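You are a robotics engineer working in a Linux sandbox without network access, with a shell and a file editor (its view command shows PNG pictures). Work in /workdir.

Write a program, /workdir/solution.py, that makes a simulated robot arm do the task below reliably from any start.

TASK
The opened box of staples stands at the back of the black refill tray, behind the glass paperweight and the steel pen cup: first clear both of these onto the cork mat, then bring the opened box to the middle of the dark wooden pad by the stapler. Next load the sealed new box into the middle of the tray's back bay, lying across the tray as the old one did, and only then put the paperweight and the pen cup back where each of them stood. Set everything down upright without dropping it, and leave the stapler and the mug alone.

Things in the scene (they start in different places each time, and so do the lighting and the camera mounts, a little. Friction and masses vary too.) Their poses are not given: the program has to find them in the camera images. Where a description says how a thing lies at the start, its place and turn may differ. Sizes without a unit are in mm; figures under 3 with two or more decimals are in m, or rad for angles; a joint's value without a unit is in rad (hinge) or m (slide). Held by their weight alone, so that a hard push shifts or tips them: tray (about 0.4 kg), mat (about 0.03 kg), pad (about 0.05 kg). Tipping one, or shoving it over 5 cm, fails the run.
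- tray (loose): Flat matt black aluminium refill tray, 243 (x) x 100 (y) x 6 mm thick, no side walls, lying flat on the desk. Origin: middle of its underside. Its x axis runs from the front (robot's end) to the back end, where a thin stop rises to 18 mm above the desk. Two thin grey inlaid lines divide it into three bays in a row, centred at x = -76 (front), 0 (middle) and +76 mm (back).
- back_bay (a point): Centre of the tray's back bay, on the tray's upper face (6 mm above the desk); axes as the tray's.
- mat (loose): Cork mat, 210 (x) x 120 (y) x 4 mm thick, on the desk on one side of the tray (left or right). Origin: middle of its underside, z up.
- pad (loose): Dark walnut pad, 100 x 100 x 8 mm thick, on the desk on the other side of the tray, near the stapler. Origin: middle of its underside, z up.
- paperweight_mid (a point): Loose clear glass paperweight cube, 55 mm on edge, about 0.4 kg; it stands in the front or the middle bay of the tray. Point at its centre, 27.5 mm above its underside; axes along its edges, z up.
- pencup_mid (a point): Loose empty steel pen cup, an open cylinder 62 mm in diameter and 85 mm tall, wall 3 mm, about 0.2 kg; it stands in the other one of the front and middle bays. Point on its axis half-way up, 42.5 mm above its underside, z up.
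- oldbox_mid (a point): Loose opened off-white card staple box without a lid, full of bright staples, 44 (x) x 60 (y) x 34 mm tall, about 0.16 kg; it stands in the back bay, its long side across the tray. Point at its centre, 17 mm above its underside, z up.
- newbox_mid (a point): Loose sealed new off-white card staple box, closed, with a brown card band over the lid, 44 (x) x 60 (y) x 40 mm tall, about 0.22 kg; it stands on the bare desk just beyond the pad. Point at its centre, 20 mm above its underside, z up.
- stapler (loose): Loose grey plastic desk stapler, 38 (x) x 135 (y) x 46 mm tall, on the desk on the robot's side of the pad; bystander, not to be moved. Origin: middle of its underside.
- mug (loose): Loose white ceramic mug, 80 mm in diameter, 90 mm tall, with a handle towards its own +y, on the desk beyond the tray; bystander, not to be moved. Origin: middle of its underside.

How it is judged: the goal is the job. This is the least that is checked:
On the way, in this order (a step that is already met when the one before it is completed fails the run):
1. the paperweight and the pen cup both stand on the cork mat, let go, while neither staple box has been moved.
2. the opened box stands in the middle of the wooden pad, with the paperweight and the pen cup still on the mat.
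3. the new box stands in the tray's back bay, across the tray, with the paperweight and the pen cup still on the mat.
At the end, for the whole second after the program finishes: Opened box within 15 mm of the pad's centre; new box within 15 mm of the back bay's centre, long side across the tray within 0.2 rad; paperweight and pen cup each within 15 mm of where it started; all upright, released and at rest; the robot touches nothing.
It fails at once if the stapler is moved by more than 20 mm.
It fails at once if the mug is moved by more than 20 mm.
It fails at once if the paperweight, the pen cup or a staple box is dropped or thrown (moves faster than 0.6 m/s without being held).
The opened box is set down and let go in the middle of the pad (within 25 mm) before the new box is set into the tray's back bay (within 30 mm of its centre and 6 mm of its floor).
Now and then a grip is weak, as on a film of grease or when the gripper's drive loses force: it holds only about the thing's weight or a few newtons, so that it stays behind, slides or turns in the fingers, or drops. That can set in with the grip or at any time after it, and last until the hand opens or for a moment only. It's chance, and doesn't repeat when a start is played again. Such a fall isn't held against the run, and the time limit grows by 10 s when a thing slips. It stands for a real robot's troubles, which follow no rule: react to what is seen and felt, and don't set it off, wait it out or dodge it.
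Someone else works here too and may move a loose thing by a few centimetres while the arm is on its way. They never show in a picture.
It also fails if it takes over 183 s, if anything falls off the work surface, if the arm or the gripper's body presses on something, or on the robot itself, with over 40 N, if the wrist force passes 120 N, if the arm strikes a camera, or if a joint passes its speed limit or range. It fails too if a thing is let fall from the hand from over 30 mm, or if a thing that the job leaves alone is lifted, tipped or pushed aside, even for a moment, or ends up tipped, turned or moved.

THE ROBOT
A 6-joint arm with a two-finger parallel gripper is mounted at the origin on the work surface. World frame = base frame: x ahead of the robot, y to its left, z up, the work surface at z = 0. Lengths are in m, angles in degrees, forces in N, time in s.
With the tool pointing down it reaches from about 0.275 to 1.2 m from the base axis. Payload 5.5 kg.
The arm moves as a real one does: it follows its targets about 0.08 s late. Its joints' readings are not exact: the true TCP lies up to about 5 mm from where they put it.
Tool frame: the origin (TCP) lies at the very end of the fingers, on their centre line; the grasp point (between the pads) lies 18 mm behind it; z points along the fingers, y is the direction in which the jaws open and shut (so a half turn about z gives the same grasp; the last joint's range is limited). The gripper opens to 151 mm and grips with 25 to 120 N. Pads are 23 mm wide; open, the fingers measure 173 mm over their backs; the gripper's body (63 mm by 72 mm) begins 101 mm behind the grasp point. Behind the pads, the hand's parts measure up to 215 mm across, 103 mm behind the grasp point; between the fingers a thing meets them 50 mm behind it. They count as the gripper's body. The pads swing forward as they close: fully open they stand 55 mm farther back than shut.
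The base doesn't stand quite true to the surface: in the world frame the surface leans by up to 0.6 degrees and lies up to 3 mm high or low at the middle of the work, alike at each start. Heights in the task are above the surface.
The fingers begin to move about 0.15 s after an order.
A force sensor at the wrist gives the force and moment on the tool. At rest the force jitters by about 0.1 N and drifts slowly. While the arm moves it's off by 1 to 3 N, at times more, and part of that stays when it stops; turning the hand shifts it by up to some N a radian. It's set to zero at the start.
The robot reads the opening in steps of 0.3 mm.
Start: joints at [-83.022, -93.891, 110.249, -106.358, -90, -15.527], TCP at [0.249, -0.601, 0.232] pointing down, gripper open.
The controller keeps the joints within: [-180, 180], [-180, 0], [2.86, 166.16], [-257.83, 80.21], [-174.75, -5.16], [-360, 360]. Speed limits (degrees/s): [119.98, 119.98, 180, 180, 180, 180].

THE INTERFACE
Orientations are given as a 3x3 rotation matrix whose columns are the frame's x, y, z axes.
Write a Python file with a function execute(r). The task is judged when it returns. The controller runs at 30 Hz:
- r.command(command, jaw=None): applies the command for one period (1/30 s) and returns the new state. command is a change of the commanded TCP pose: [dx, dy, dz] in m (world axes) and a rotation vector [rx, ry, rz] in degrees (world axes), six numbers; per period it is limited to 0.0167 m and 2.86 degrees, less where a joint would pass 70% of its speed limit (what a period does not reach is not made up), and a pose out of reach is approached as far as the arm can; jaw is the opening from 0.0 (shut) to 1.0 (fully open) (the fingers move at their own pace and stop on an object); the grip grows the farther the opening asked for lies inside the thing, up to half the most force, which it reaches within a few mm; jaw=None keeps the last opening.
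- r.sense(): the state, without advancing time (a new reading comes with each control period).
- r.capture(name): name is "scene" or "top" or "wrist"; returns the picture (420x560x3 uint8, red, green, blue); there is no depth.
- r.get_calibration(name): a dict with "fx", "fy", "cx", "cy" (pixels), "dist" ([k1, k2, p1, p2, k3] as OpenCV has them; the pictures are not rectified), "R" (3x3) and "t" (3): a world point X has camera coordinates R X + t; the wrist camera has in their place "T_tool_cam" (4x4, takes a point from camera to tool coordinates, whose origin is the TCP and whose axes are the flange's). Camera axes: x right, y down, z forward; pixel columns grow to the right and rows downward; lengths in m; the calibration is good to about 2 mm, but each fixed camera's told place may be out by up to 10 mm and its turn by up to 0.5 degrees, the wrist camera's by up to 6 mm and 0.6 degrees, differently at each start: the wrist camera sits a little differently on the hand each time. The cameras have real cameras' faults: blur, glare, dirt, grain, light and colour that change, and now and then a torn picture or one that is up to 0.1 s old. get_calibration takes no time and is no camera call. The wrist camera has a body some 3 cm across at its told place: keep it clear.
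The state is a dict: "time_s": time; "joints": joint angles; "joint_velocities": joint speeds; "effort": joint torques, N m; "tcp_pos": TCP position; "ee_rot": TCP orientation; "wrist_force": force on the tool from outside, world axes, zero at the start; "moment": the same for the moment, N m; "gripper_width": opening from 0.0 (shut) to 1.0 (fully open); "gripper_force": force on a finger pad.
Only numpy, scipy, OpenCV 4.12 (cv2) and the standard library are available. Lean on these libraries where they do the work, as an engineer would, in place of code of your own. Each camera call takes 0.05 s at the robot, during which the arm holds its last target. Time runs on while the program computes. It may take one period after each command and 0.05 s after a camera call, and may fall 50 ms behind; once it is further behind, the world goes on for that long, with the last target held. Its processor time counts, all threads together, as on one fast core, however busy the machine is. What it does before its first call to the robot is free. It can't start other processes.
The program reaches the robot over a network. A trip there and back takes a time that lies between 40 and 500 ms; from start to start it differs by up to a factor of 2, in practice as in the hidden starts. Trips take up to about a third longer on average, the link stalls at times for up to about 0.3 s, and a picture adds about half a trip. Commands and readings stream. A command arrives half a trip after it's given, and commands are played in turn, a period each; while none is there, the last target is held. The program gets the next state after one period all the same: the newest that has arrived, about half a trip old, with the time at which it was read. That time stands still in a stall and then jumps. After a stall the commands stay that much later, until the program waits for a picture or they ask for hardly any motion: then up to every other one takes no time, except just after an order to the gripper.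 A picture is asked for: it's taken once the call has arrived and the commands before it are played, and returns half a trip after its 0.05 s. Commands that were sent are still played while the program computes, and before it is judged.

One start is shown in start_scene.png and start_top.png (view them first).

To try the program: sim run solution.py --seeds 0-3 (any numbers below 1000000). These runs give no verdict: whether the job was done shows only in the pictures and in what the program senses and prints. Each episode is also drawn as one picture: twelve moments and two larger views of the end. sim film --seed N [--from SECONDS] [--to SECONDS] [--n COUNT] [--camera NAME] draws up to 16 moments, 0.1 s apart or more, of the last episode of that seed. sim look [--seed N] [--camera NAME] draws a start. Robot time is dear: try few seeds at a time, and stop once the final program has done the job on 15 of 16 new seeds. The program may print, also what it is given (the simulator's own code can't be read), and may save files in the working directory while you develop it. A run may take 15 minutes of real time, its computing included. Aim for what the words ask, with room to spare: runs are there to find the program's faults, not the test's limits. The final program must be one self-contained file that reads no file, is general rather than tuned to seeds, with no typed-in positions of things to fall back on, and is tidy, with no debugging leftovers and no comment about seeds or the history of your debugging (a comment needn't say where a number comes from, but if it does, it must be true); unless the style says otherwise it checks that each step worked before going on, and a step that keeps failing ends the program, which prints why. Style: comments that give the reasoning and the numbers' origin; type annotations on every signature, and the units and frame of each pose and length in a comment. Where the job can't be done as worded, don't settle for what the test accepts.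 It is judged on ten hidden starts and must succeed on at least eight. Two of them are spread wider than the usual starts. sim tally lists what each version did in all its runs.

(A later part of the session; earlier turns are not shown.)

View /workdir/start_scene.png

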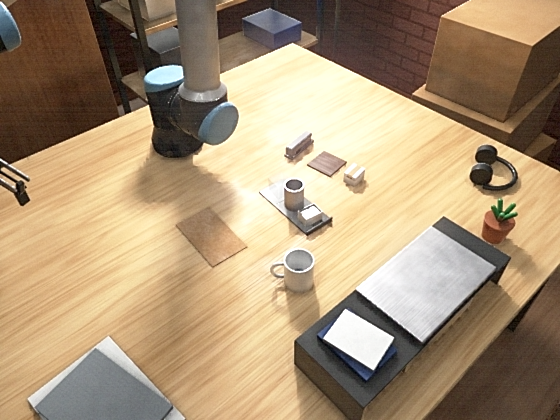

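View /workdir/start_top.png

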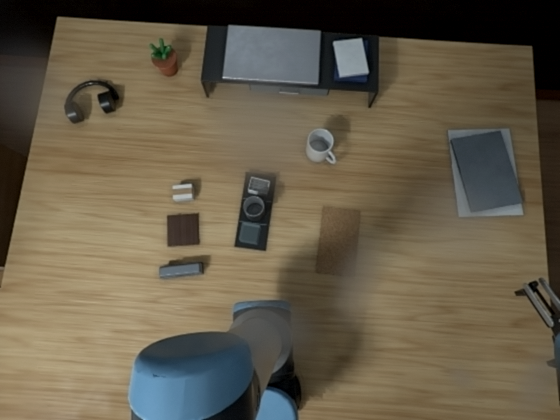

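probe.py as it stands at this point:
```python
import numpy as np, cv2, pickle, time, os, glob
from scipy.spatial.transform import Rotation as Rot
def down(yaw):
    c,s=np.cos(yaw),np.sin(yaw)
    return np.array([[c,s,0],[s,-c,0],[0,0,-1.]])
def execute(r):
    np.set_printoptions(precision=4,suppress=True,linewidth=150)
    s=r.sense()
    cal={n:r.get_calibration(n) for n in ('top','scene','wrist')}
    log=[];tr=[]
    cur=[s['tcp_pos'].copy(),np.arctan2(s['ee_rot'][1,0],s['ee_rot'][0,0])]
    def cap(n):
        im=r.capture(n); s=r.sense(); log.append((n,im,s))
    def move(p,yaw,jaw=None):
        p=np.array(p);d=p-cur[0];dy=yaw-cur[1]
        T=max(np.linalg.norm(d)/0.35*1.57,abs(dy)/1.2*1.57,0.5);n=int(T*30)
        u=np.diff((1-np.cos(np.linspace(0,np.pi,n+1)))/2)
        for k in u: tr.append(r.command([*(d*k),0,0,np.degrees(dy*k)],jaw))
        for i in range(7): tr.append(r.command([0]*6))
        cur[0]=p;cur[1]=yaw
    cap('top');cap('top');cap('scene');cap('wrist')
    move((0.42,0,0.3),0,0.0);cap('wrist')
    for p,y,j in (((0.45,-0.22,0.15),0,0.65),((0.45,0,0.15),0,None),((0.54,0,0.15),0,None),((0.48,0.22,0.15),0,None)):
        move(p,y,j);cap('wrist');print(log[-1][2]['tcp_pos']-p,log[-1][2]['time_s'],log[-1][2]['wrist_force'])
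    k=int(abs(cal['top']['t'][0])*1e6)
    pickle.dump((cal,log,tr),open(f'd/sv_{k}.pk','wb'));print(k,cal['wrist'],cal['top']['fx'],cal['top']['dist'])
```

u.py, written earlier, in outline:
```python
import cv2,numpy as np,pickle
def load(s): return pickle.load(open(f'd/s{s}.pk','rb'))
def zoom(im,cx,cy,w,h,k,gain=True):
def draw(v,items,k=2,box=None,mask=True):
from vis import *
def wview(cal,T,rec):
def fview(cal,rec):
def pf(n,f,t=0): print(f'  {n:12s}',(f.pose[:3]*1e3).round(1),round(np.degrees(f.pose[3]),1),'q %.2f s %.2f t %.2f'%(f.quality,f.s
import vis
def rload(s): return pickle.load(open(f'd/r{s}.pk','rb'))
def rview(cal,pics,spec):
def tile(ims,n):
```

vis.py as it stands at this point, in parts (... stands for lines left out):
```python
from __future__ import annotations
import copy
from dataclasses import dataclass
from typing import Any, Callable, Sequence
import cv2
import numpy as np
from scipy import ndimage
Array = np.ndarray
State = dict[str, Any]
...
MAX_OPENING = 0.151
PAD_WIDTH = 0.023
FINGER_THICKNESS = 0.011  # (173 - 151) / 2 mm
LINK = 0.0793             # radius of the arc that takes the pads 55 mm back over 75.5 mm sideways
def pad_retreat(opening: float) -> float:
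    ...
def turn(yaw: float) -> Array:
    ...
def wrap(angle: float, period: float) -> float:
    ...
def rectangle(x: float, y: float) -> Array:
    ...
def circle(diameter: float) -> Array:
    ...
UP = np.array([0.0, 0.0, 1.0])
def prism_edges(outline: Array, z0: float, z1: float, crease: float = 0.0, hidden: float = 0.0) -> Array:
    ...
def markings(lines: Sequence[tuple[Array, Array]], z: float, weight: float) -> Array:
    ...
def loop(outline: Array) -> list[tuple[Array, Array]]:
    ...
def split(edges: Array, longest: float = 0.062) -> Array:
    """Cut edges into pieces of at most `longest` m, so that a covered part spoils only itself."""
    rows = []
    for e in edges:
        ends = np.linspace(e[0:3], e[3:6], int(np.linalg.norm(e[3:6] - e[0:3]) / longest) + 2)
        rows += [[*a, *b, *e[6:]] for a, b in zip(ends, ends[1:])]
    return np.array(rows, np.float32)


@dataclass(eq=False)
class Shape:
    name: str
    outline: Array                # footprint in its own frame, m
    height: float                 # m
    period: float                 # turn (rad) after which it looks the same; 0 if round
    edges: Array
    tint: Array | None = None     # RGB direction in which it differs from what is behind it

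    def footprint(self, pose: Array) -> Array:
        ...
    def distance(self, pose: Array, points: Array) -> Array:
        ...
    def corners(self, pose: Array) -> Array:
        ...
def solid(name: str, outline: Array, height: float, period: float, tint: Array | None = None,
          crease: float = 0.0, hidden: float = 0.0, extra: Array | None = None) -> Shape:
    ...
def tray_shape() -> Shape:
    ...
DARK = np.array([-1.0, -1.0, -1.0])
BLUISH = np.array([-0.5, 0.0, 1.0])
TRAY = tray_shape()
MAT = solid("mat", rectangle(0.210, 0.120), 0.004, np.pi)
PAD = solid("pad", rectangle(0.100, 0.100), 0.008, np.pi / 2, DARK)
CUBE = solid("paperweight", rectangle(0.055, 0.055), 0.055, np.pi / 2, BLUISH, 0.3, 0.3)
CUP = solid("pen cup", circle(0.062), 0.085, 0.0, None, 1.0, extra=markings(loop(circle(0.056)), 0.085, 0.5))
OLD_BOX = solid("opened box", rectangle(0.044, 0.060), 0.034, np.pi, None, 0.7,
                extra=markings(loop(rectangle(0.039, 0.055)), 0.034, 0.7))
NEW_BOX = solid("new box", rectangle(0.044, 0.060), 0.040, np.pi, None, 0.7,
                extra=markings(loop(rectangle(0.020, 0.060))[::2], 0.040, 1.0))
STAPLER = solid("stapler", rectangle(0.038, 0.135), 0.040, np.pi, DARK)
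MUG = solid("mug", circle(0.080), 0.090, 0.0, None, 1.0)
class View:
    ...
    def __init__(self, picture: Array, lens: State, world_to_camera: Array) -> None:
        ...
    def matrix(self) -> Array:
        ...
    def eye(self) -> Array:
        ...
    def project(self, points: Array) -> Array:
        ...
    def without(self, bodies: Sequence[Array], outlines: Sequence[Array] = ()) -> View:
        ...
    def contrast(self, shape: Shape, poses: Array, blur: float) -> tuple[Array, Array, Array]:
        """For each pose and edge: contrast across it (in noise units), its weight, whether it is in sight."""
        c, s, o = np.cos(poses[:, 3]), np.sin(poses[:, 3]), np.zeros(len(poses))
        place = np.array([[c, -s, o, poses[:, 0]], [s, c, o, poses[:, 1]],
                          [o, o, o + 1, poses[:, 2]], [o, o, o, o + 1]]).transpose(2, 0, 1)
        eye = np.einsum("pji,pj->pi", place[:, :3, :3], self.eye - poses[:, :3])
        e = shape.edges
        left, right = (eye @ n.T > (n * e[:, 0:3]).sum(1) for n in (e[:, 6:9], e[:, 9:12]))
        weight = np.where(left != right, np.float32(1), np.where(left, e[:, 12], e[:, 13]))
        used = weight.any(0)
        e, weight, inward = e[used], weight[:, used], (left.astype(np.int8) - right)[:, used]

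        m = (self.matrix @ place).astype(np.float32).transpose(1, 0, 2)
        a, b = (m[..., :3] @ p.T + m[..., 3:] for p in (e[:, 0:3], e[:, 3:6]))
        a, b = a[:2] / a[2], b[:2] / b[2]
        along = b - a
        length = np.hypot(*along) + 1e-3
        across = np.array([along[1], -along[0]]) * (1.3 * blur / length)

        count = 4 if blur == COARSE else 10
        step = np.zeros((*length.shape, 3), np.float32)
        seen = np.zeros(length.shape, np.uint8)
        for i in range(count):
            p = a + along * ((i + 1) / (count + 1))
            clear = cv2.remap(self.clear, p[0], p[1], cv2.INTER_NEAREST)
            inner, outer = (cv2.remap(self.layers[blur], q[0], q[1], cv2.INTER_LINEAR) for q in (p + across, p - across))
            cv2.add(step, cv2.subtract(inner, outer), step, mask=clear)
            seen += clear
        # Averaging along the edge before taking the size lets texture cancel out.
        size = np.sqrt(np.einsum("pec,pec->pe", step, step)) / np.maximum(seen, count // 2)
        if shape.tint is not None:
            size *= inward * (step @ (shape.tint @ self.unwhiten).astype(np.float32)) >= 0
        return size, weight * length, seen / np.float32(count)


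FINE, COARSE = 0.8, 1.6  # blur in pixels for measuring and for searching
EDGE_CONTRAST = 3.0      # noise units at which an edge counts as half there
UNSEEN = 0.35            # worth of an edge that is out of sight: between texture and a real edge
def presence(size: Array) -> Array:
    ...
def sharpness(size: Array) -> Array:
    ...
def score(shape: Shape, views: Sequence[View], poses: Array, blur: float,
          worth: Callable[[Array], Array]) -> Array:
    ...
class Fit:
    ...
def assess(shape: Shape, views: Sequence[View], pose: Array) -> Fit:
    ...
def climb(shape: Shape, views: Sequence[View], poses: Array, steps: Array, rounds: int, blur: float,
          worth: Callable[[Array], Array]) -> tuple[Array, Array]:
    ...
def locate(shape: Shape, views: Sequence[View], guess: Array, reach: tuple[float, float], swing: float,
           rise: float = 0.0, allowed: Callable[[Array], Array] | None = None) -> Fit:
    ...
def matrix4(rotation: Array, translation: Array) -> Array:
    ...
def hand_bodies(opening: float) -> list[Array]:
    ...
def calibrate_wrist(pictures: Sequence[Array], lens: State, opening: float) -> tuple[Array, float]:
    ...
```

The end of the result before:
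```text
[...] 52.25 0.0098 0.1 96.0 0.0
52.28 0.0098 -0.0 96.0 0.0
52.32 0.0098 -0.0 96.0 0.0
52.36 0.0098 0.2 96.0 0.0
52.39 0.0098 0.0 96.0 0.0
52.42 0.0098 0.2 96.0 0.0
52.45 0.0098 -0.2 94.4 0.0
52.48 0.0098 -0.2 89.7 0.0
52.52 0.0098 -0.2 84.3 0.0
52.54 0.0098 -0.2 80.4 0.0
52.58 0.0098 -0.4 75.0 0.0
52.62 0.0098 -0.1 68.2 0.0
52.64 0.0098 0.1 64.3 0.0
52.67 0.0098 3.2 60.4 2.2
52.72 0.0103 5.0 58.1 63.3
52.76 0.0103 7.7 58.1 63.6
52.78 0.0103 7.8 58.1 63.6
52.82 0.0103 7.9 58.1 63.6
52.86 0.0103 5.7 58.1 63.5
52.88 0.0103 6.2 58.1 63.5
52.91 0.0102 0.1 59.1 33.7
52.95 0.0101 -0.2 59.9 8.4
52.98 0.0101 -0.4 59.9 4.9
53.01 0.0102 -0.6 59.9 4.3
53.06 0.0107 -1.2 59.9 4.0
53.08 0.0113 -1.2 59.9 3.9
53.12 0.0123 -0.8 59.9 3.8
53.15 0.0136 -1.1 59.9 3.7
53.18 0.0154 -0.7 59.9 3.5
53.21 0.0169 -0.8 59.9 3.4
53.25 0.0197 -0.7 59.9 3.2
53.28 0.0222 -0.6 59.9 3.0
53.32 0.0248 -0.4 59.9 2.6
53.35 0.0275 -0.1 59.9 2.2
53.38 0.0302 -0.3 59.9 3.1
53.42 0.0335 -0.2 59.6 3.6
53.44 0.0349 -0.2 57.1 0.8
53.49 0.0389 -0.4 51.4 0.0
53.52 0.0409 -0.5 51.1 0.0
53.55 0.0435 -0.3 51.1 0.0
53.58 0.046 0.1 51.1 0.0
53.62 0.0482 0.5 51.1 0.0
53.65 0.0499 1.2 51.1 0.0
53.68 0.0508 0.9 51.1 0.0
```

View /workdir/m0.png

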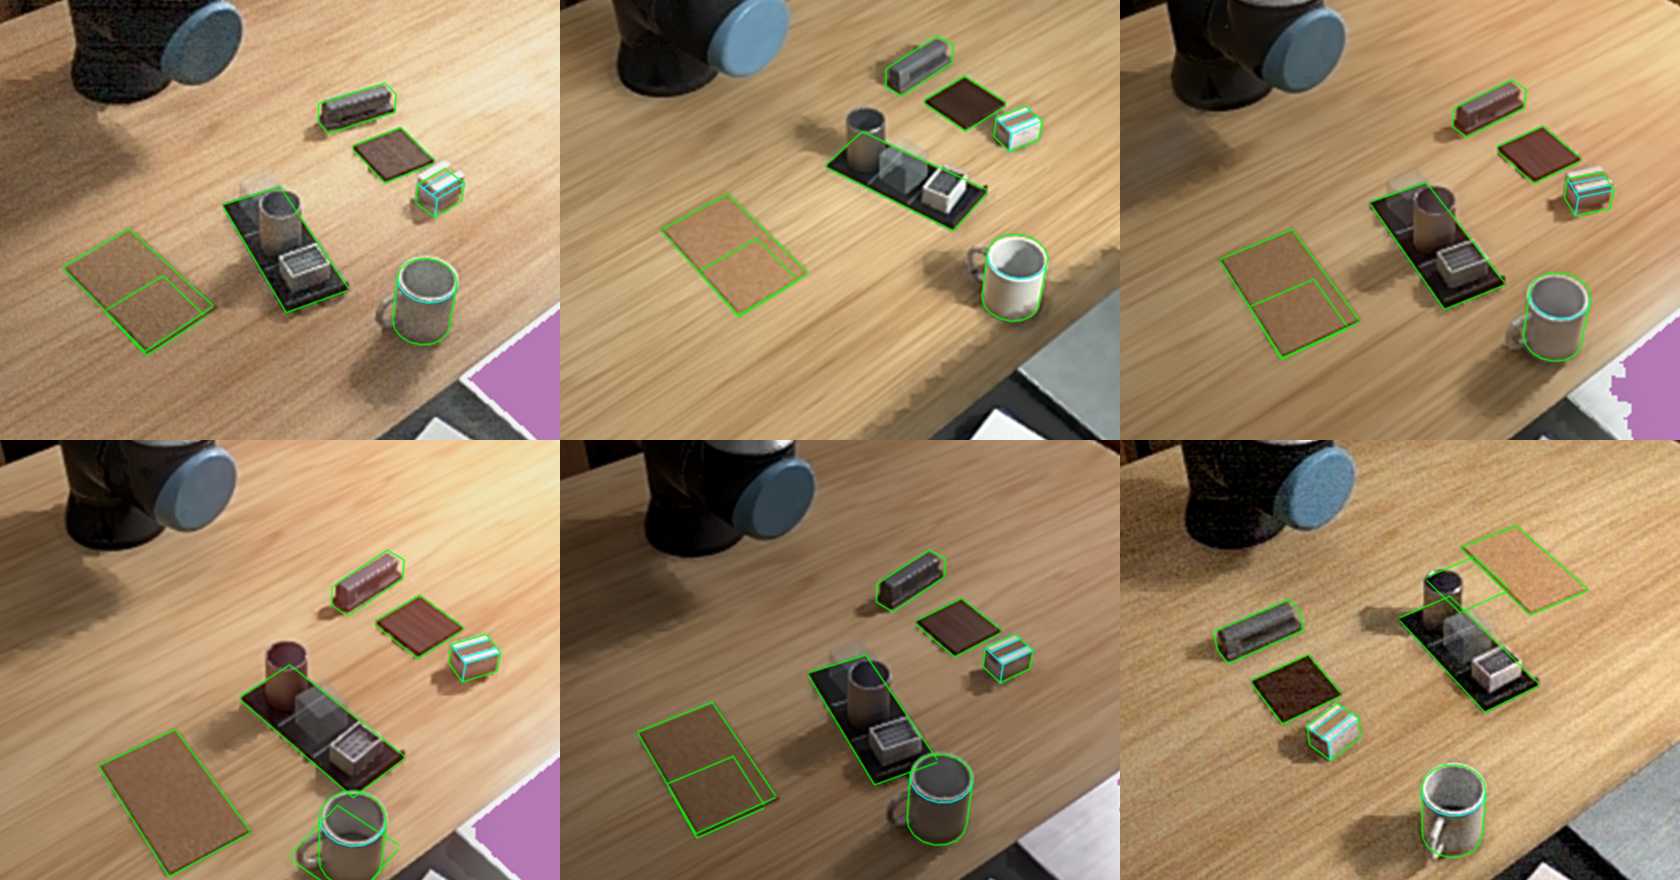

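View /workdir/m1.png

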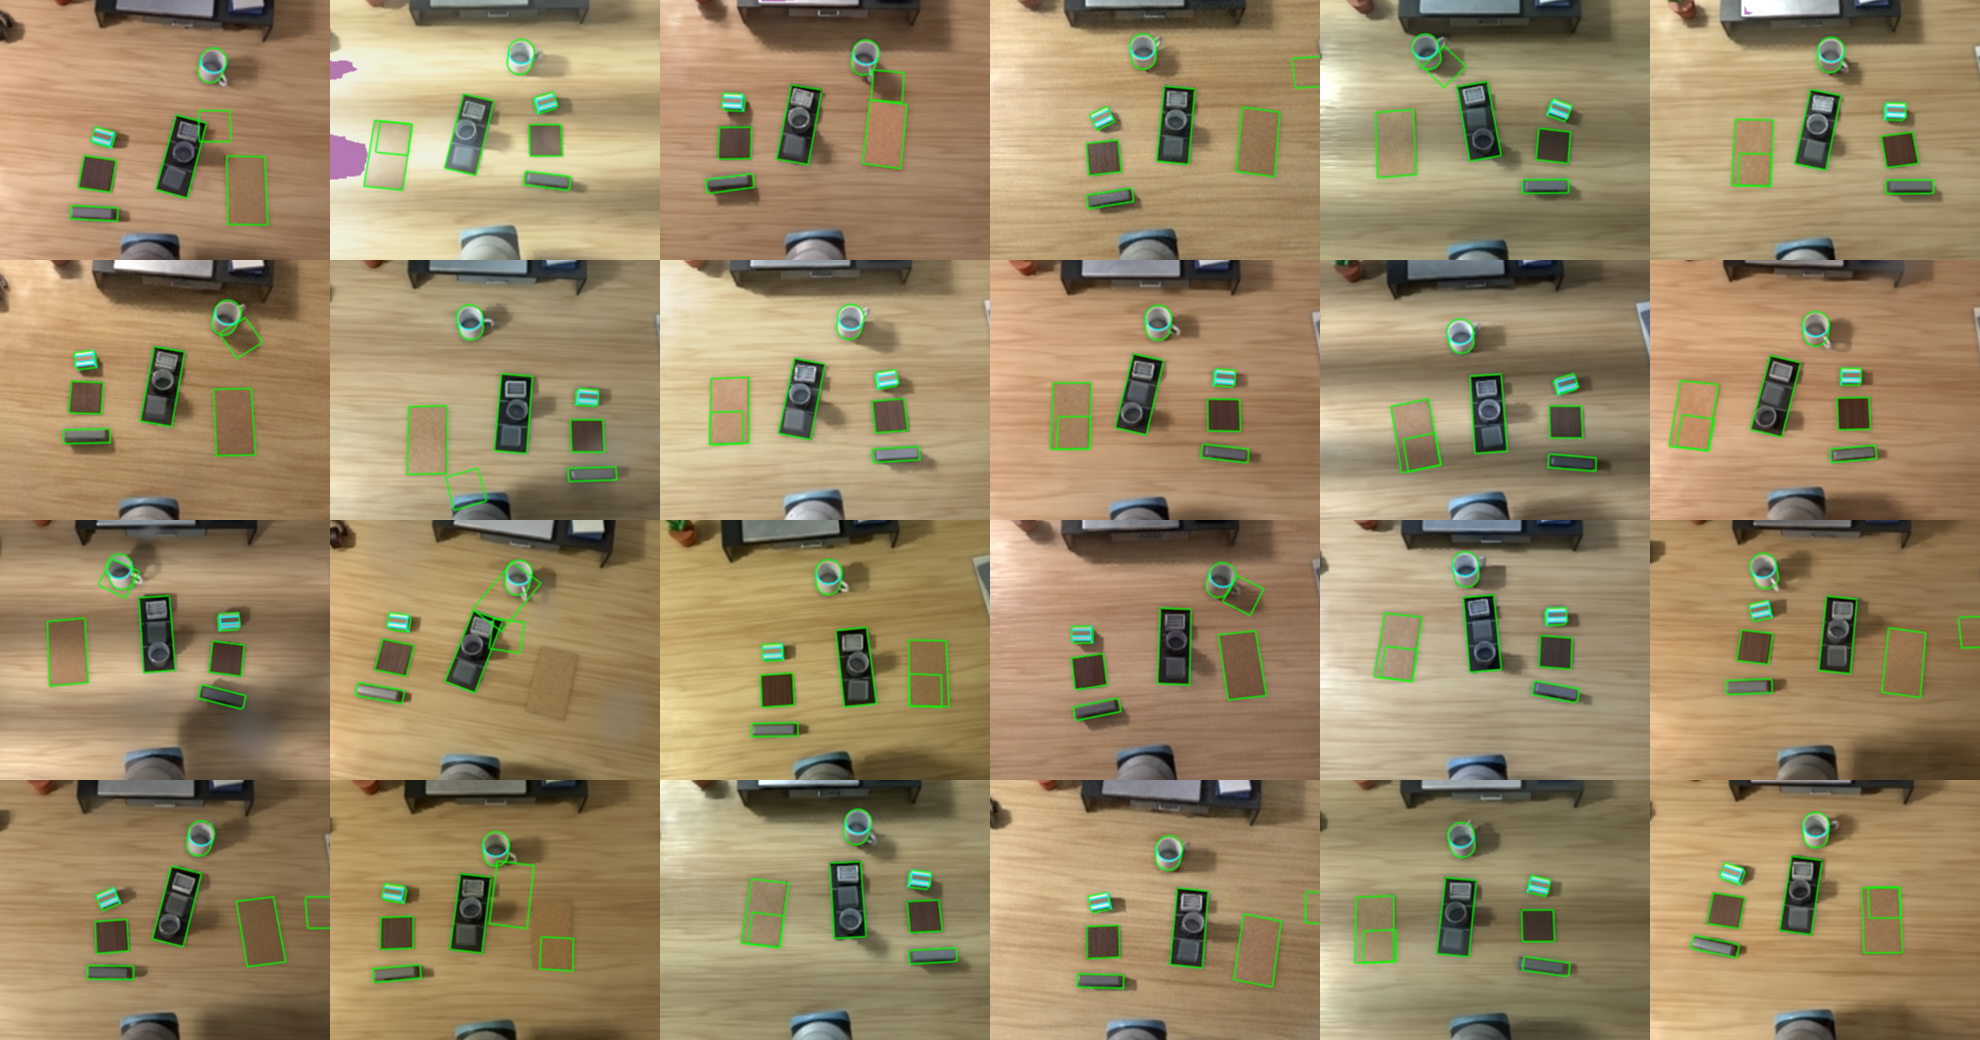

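```bash
cd /workdir; for s in 23 29 14; do sim run probe.py --seeds $s | grep -e '^seed .*ran' -e upsets; mv d/sv_*.pk d/s$s.pk; done; python3 -c "
from u import *
ims=[]
for s in (23,29,14):
    cal,log,tr=load(s)
    ims+=[log[i][1][:,:,::-1] for i in (0,4,5 if s!=14 else 8,6)]
cv2.imwrite('m0.png',tile(ims,4))
"
```

View /workdir/m0.png

```text
seed 23: ran (11.37 s)
  peaks (forces smoothed over 0.04 s; joint_speed as a share of its limit): {'wrist_N': 2.65, 'joint_speed': 0.34}; upsets: ['mat was moved 27 mm at 4.9 s']
seed 29: ran (11.41 s)
seed 14: ran (10.68 s)
```

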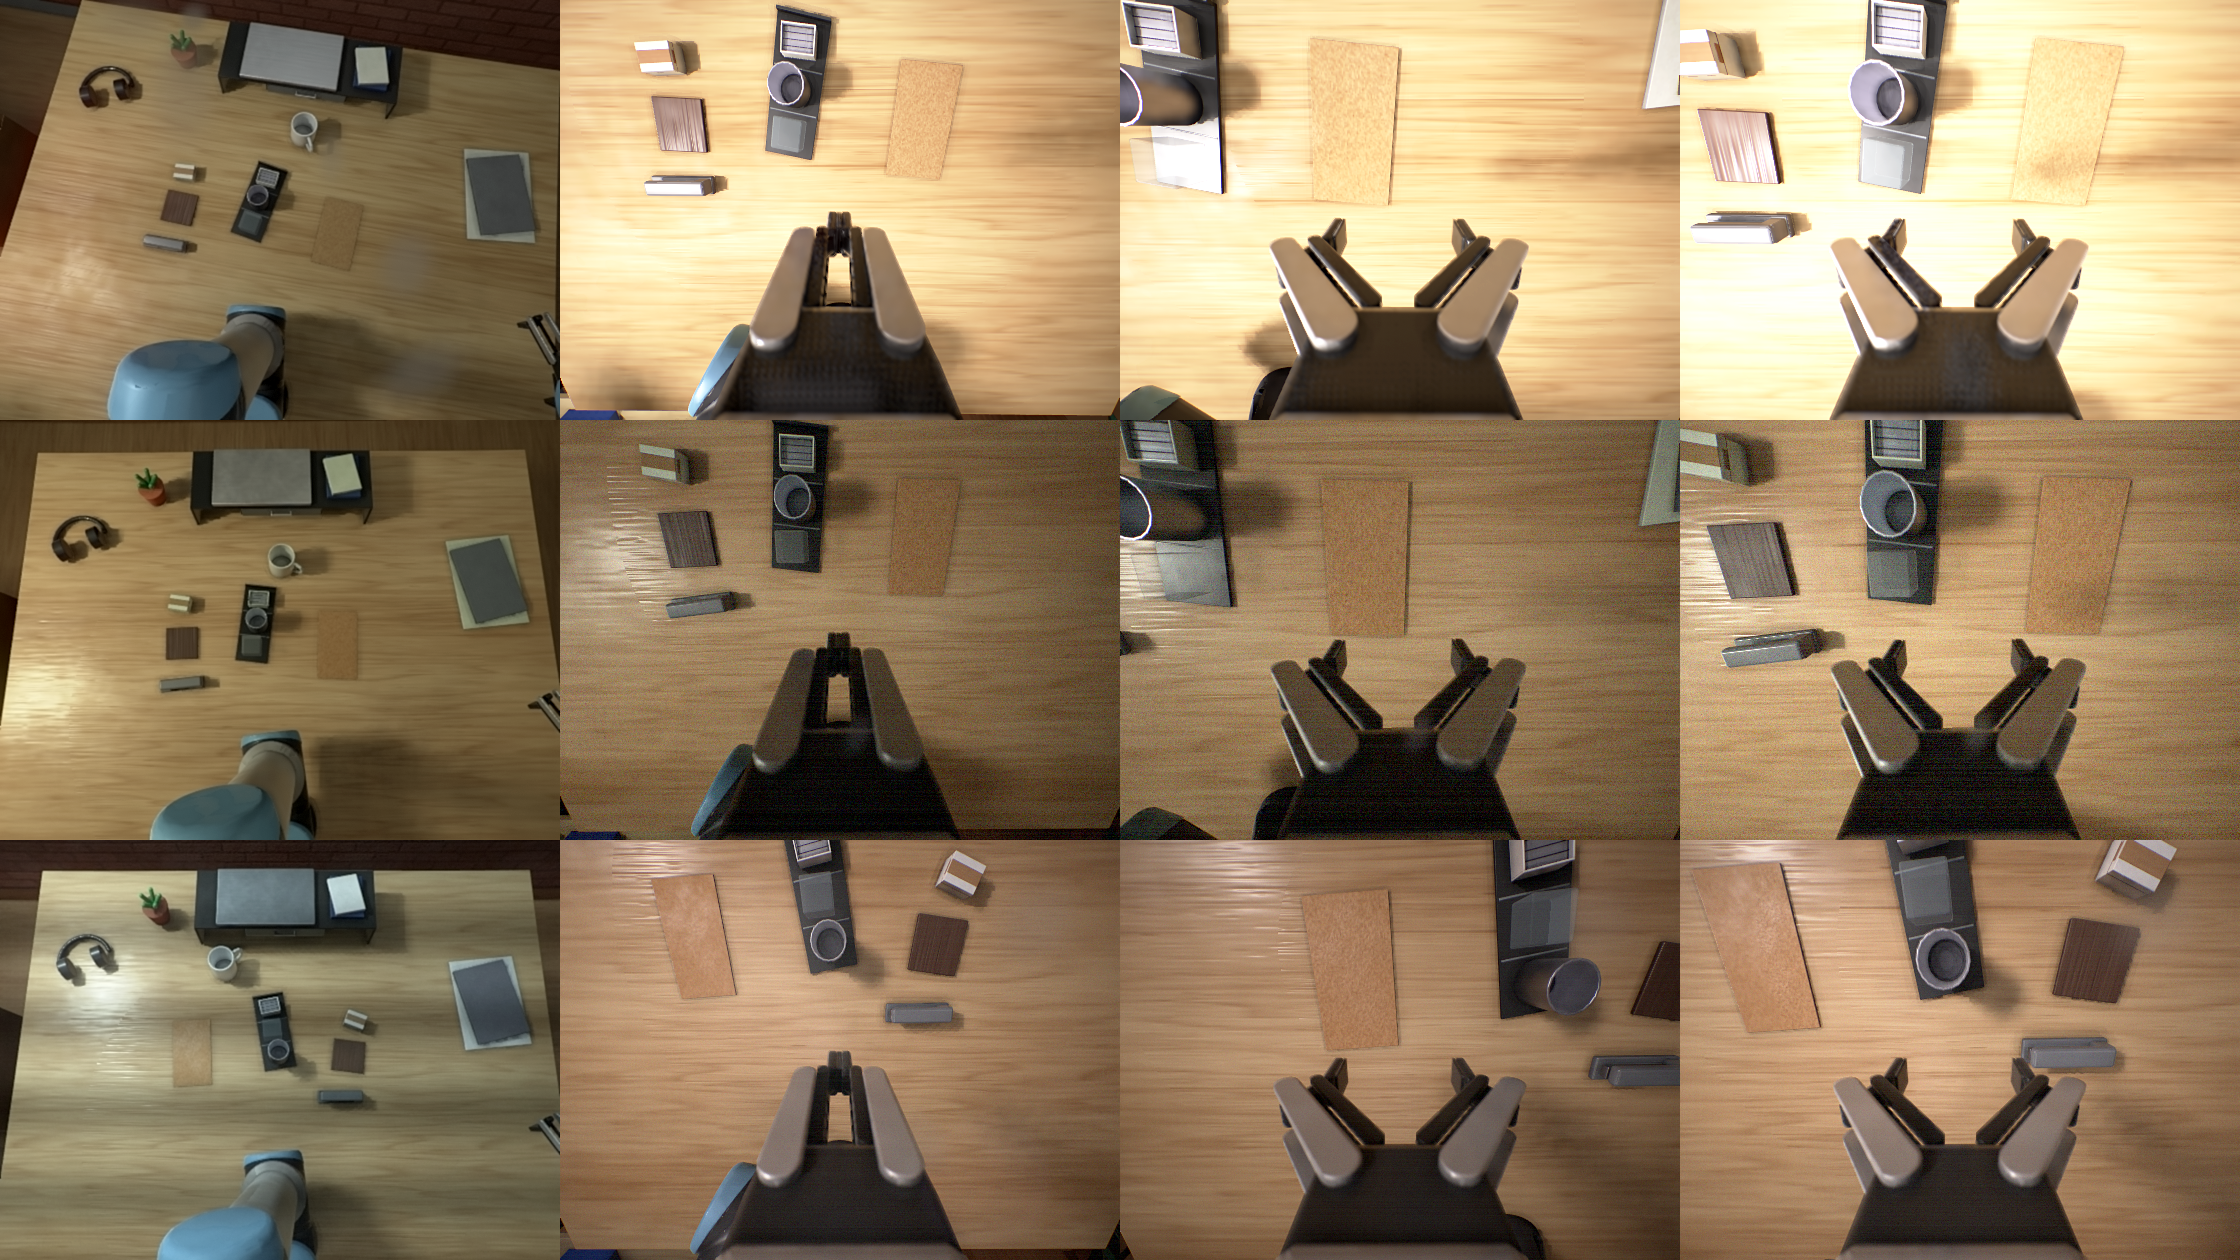

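```bash
cd /workdir; cat > t4.py <<'E'
from u import *
pics=[load(s)[1][i][1] for s,i in ((23,0),(23,6),(29,0),(29,6),(14,0),(14,6),(0,0),(0,6))]+[cv2.imread(f'd/top{s}.png')[:,:,::-1] for s in (10,27)]
rows=[]
for w in ((1,0,-1),(1,-1,0),(1,-.6,-.4)):
    ims=[]
    for p in pics:
        c=np.log(cv2.GaussianBlur(p.astype(np.float32),(0,0),1.5)+25)@np.array(w,np.float32)
        c=c[20:300,100:500];m=np.median(c);s=np.median(abs(c-m))
        ims.append(np.clip(128+(c-m)/s*20,0,255).astype(np.uint8))
    rows.append(tile(ims,5))
cv2.imwrite('m0.png',np.vstack(rows))
E
python3 t4.py
```

View /workdir/m0.png

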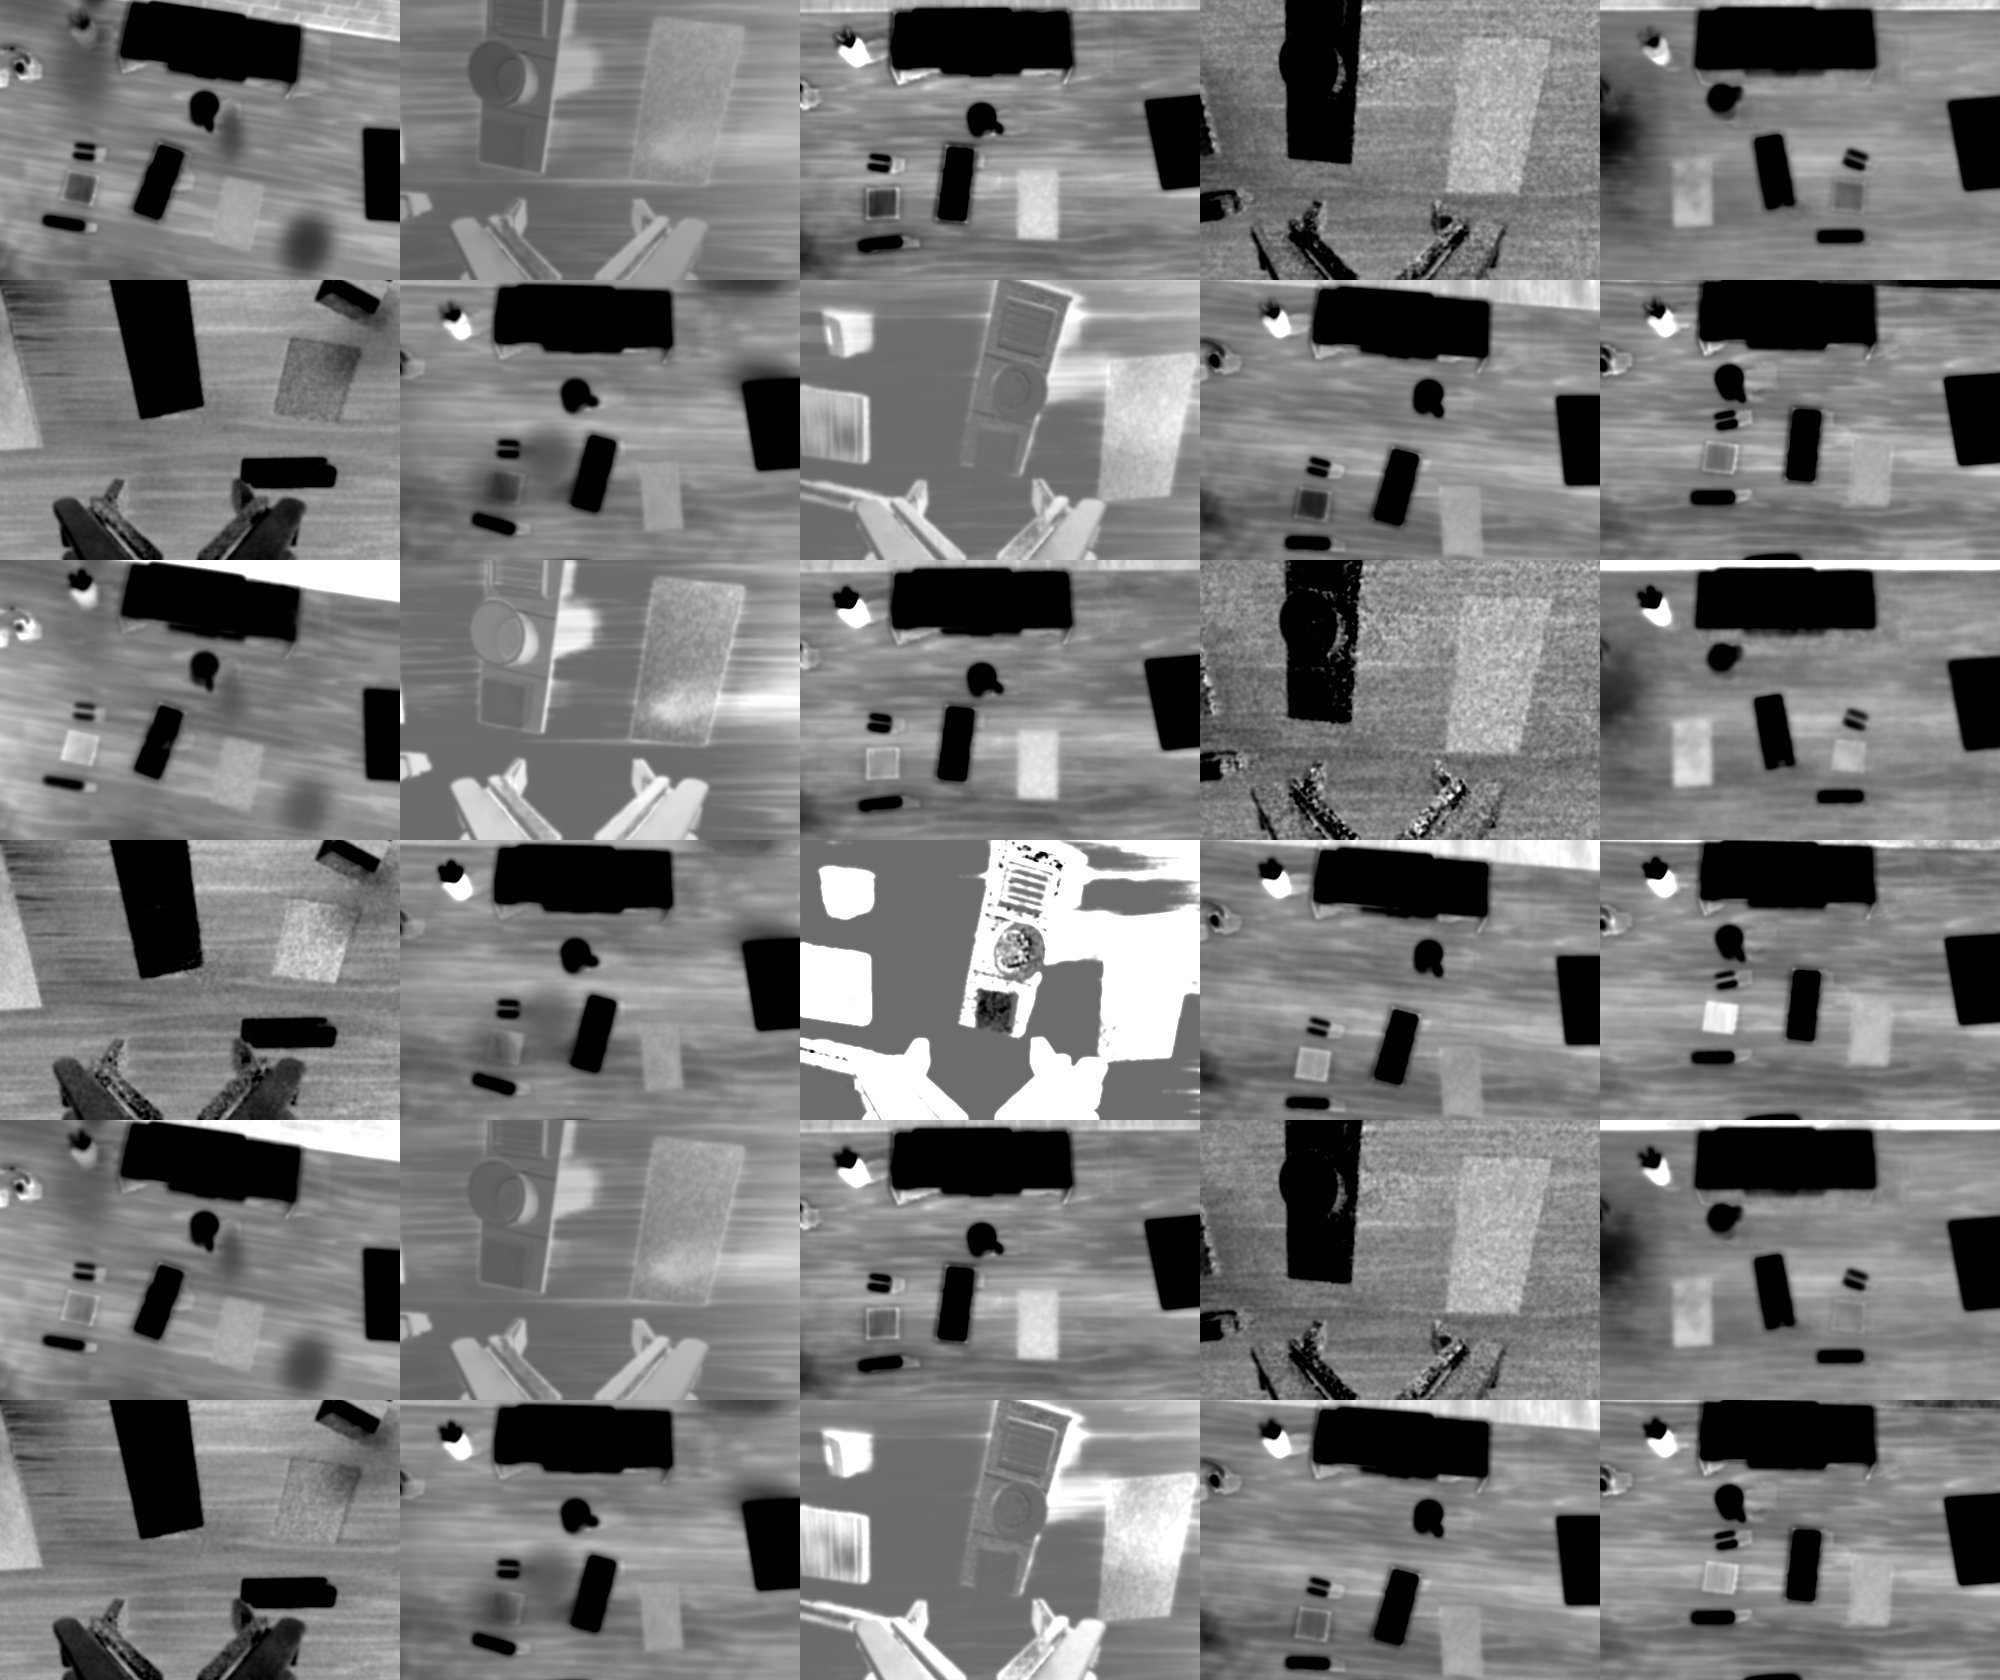

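```bash
cd /workdir; python3 - <<'E'
s=open('vis.py').read()
s=s.replace('''    tint: Array | None = None     # RGB direction in which it differs from what is behind it
''','''    tint: Array | None = None     # RGB direction in which it differs from what is behind it
    faint: bool = False           # nothing but that tint sets it off, so it is measured more broadly
''')
s=s.replace('''        across = np.array([along[1], -along[0]]) * (1.3 * blur / length)

        count = 4 if blur == COARSE else 10
''','''        count = 4 if blur == COARSE else 10
        span = 1.3 * blur
        if shape.faint and OPT['wide']:
            blur = COARSE; span = OPT['wide']
        across = np.array([along[1], -along[0]]) * (span / length)

''')
s=s.replace('''        if shape.tint is not None:
            size *= inward * (step @ (shape.tint @ self.unwhiten).astype(np.float32)) >= 0
''','''        if shape.tint is not None:
            axis = (shape.tint @ self.unwhiten).astype(np.float32)
            tinted = inward * (step @ axis) / np.linalg.norm(axis) / np.maximum(seen, count // 2)
            if shape.faint and OPT['proj']: size = np.maximum(tinted, 0)
            else: size *= tinted >= 0
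            if shape.faint: size *= OPT['gain']
''')
s+='''
OPT=dict(wide=0,proj=0,gain=1)
'''
open('visx.py','w').write(s)
E
cat > t5.py <<'E'
import visx as V, cv2, numpy as np, pickle, sys
from multiprocessing import Pool
cv2.setNumThreads(1)
import u
V.MAT.faint=True
def mk(cal,rec,T=None):
    if rec[0]!='wrist':
        c=cal[rec[0]];return V.View(rec[1],c,V.matrix4(c['R'],c['t']))
    s=rec[2];tool=V.matrix4(s['ee_rot'],s['tcp_pos'])
    return V.View(rec[1],cal['wrist'],np.linalg.inv(tool@T)).without([b@tool[:3,:3].T+tool[:3,3] for b in V.hand_bodies(s['gripper_width']*.151)])
VAR=[(0,0,1),(0,1,2),(2.5,0,1.5),(2.5,1,2),(3.5,1,1.5),(3.5,1,2.5)]
def job(a):
    s,i=a
    if i<0: cal=u.load(0)[0];v=mk(cal,('top',cv2.imread(f'd/top{s}.png')[:,:,::-1].copy()));ref=v
    else:
        cal,lg,tr=u.load(s);T,_=V.calibrate_wrist([lg[3][1]],cal['wrist'],.151);v=mk(cal,lg[i],T);ref=mk(cal,lg[0])
    tray=V.locate(V.TRAY,[ref],np.array([.58,0,0,0]),(.15,.25),.5).pose
    pads=[V.locate(V.PAD,[ref],np.array([tray[0]-.03,tray[1]+k*.27,0,0]),(.12,.1),1) for k in (1,-1)]
    k=1 if pads[0].quality>pads[1].quality else -1
    g=np.array([tray[0]-.03,tray[1]-k*.29,0,0]);out=[]
    free=lambda p:V.TRAY.distance(tray,p)>.06
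    for w,p,gn in VAR:
        V.OPT.update(wide=w,proj=p,gain=gn);V.MAT.tint=np.array([1.,0,-1])
        f=V.locate(V.MAT,[v],g,(.16,.15),.6,allowed=free)
        f2=V.locate(V.MAT,[v],g,(.16,.15),.6,allowed=lambda p:free(p)&(np.linalg.norm(p[:,:2]-f.pose[:2],axis=1)>.03))
        out.append((f.pose,f.quality,f2.quality))
    med=np.median([o[0] for o in out],axis=0)
    return s,i,[(np.linalg.norm(o[0][:2]-med[:2])*1e3,o[1],o[2]) for o in out]
if __name__=='__main__':
    J=[(s,i) for s in (0,1,2,5,14,23,29) for i in (0,2,4,6)]+[(s,-1) for s in (10,13,17,23,27,29,31,32,33)]
    R=Pool(4).map(job,J)
    for s,i,o in R: print(f'{s:3d}{i:3d}',' | '.join('%4.0f %.2f %.2f'%x for x in o))
    A=np.array([r[2] for r in R]);print((A[...,1]-A[...,2]).mean(0),(A[...,1]-A[...,2]).min(0),A[...,1].min(0),A[...,2].max(0))
E
OMP_NUM_THREADS=1 python3 t5.py
```

```text
  0  0    1 0.78 0.55 |    1 0.66 0.46 |    3 0.93 0.75 |    0 0.74 0.57 |    2 0.68 0.54 |    2 0.83 0.66
  0  2    3 0.60 0.38 |    3 0.45 0.33 |    2 0.84 0.62 |  305 0.38 0.37 |  304 0.36 0.33 |    2 0.46 0.43
  0  4    2 0.84 0.52 |    1 0.71 0.55 |    3 0.95 0.68 |    0 0.76 0.60 |    2 0.73 0.57 |    2 0.84 0.65
  0  6    0 0.83 0.54 |    0 0.89 0.63 |    0 0.94 0.64 |    0 0.92 0.68 |    0 0.89 0.67 |    0 0.96 0.72
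  1  0    0 0.69 0.69 |    0 0.74 0.64 |    2 0.92 0.91 |    0 0.88 0.79 |    0 0.87 0.80 |    0 0.95 0.90
  1  2    2 0.66 0.53 |    2 0.68 0.55 |    1 0.89 0.80 |    0 0.79 0.63 |    2 0.74 0.60 |    2 0.88 0.74
  1  4    1 0.74 0.50 |    3 0.81 0.59 |    3 0.92 0.78 |    0 0.87 0.58 |    0 0.84 0.66 |    0 0.93 0.63
  1  6    3 0.74 0.52 |    4 0.78 0.61 |    4 0.90 0.61 |    4 0.83 0.66 |    0 0.81 0.63 |    0 0.92 0.68
  2  0    0 0.71 0.48 |    0 0.73 0.49 |    0 0.92 0.80 |    0 0.83 0.58 |    0 0.78 0.66 |    0 0.90 0.81
  2  2    1 0.73 0.39 |    1 0.70 0.39 |    1 0.89 0.68 |    0 0.69 0.51 |    2 0.58 0.46 |    2 0.78 0.63
  2  4    2 0.80 0.49 |    0 0.87 0.61 |    2 0.94 0.74 |    0 0.87 0.64 |    2 0.82 0.60 |    2 0.92 0.72
  2  6    0 0.80 0.55 |    2 0.87 0.58 |    2 0.93 0.71 |    1 0.86 0.58 |    1 0.80 0.53 |    1 0.91 0.64
  5  0    1 0.67 0.60 |    0 0.78 0.57 |    3 0.91 0.87 |    0 0.91 0.83 |    1 0.89 0.86 |    1 0.96 0.93
  5  2    1 0.49 0.34 |    1 0.58 0.39 |    3 0.68 0.60 |    0 0.64 0.60 |    2 0.56 0.54 |    2 0.77 0.74
  5  4    1 0.84 0.56 |    1 0.86 0.53 |    2 0.94 0.66 |    0 0.93 0.66 |    1 0.92 0.64 |    1 0.97 0.74
  5  6    2 0.80 0.52 |    1 0.85 0.54 |    1 0.93 0.63 |    1 0.90 0.55 |    2 0.85 0.51 |    2 0.94 0.61
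 14  0    4 0.54 0.47 |    3 0.63 0.48 |    4 0.82 0.82 |    2 0.83 0.59 |    2 0.82 0.55 |    2 0.92 0.64
 14  2    5 0.44 0.37 |    6 0.58 0.46 |    1 0.64 0.54 |    1 0.64 0.58 |    2 0.57 0.54 |    2 0.77 0.70
 14  4    2 0.76 0.56 |    1 0.77 0.43 |    4 0.92 0.69 |    0 0.89 0.58 |    0 0.86 0.54 |    0 0.94 0.66
 14  6    1 0.76 0.51 |    2 0.72 0.47 |    2 0.90 0.71 |    1 0.71 0.47 |    1 0.78 0.49 |    1 0.90 0.64
 23  0   94 0.37 0.35 |  103 0.43 0.30 |   94 0.62 0.59 |  107 0.57 0.52 |  106 0.56 0.48 |  101 0.62 0.64
 23  2    4 0.54 0.35 |    4 0.55 0.29 |    1 0.66 0.48 |    1 0.52 0.37 |    3 0.44 0.35 |    3 0.61 0.44
 23  4    3 0.52 0.47 |    1 0.48 0.40 |    6 0.74 0.56 |    1 0.55 0.52 |    1 0.51 0.49 |    1 0.65 0.48
 23  6    1 0.47 0.43 |    9 0.46 0.31 |    1 0.58 0.48 |    0 0.56 0.49 |    0 0.54 0.48 |    0 0.66 0.60
 29  0    2 0.48 0.48 |    1 0.59 0.46 |    2 0.78 0.71 |    1 0.82 0.59 |    1 0.81 0.54 |    1 0.92 0.68
 29  2    5 0.62 0.47 |    4 0.73 0.41 |    6 0.83 0.82 |    2 0.77 0.48 |    3 0.72 0.47 |    3 0.87 0.63
 29  4    3 0.44 0.39 |    2 0.48 0.33 |    4 0.67 0.58 |    1 0.57 0.36 |    0 0.50 0.32 |    0 0.72 0.48
 29  6    1 0.46 0.29 |    1 0.49 0.35 |    3 0.66 0.45 |    1 0.54 0.37 |    0 0.44 0.31 |    0 0.66 0.48
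 10 -1    1 0.48 0.42 |    1 0.52 0.39 |    3 0.85 0.58 |    1 0.72 0.49 |    2 0.69 0.46 |    2 0.85 0.62
 13 -1    2 0.54 0.39 |    1 0.55 0.40 |    1 0.84 0.64 |    1 0.69 0.57 |    2 0.65 0.57 |    2 0.80 0.74
 17 -1    4 0.62 0.41 |    1 0.74 0.48 |    0 0.89 0.85 |    0 0.88 0.78 |    1 0.86 0.79 |    1 0.94 0.90
 23 -1   10 0.43 0.34 |    2 0.49 0.38 |   34 0.61 0.59 |    2 0.58 0.48 |    2 0.56 0.45 |    3 0.65 0.61
 27 -1    2 0.40 0.37 |    0 0.45 0.39 |    0 0.56 0.58 |    1 0.57 0.47 |    1 0.56 0.41 |    1 0.64 0.62
 29 -1  229 0.49 0.50 |    6 0.58 0.45 |    5 0.77 0.69 |    0 0.79 0.58 |    0 0.80 0.68 |    0 0.91 0.68
 31 -1  295 0.43 0.39 |    1 0.44 0.42 |  241 0.68 0.64 |    1 0.52 0.54 |    6 0.49 0.49 |    6 0.61 0.66
 32 -1    1 0.50 0.38 |    1 0.58 0.40 |    3 0.79 0.76 |    1 0.69 0.64 |    3 0.66 0.51 |    3 0.77 0.66
 33 -1  178 0.46 0.43 |    5 0.38 0.38 |  183 0.83 0.73 |    5 0.52 0.48 |    5 0.47 0.46 |    5 0.55 0.52
[0.1486 0.1813 0.1386 0.161  0.1467 0.15  ] [-0.0083 -0.0001 -0.0154 -0.0163 -0.0017 -0.0501] [0.3651 0.3793 0.563  0.3762 0.3614 0.4618] [0.6916 0.6424 0.913  0.8285 0.8575 0.9304]
```

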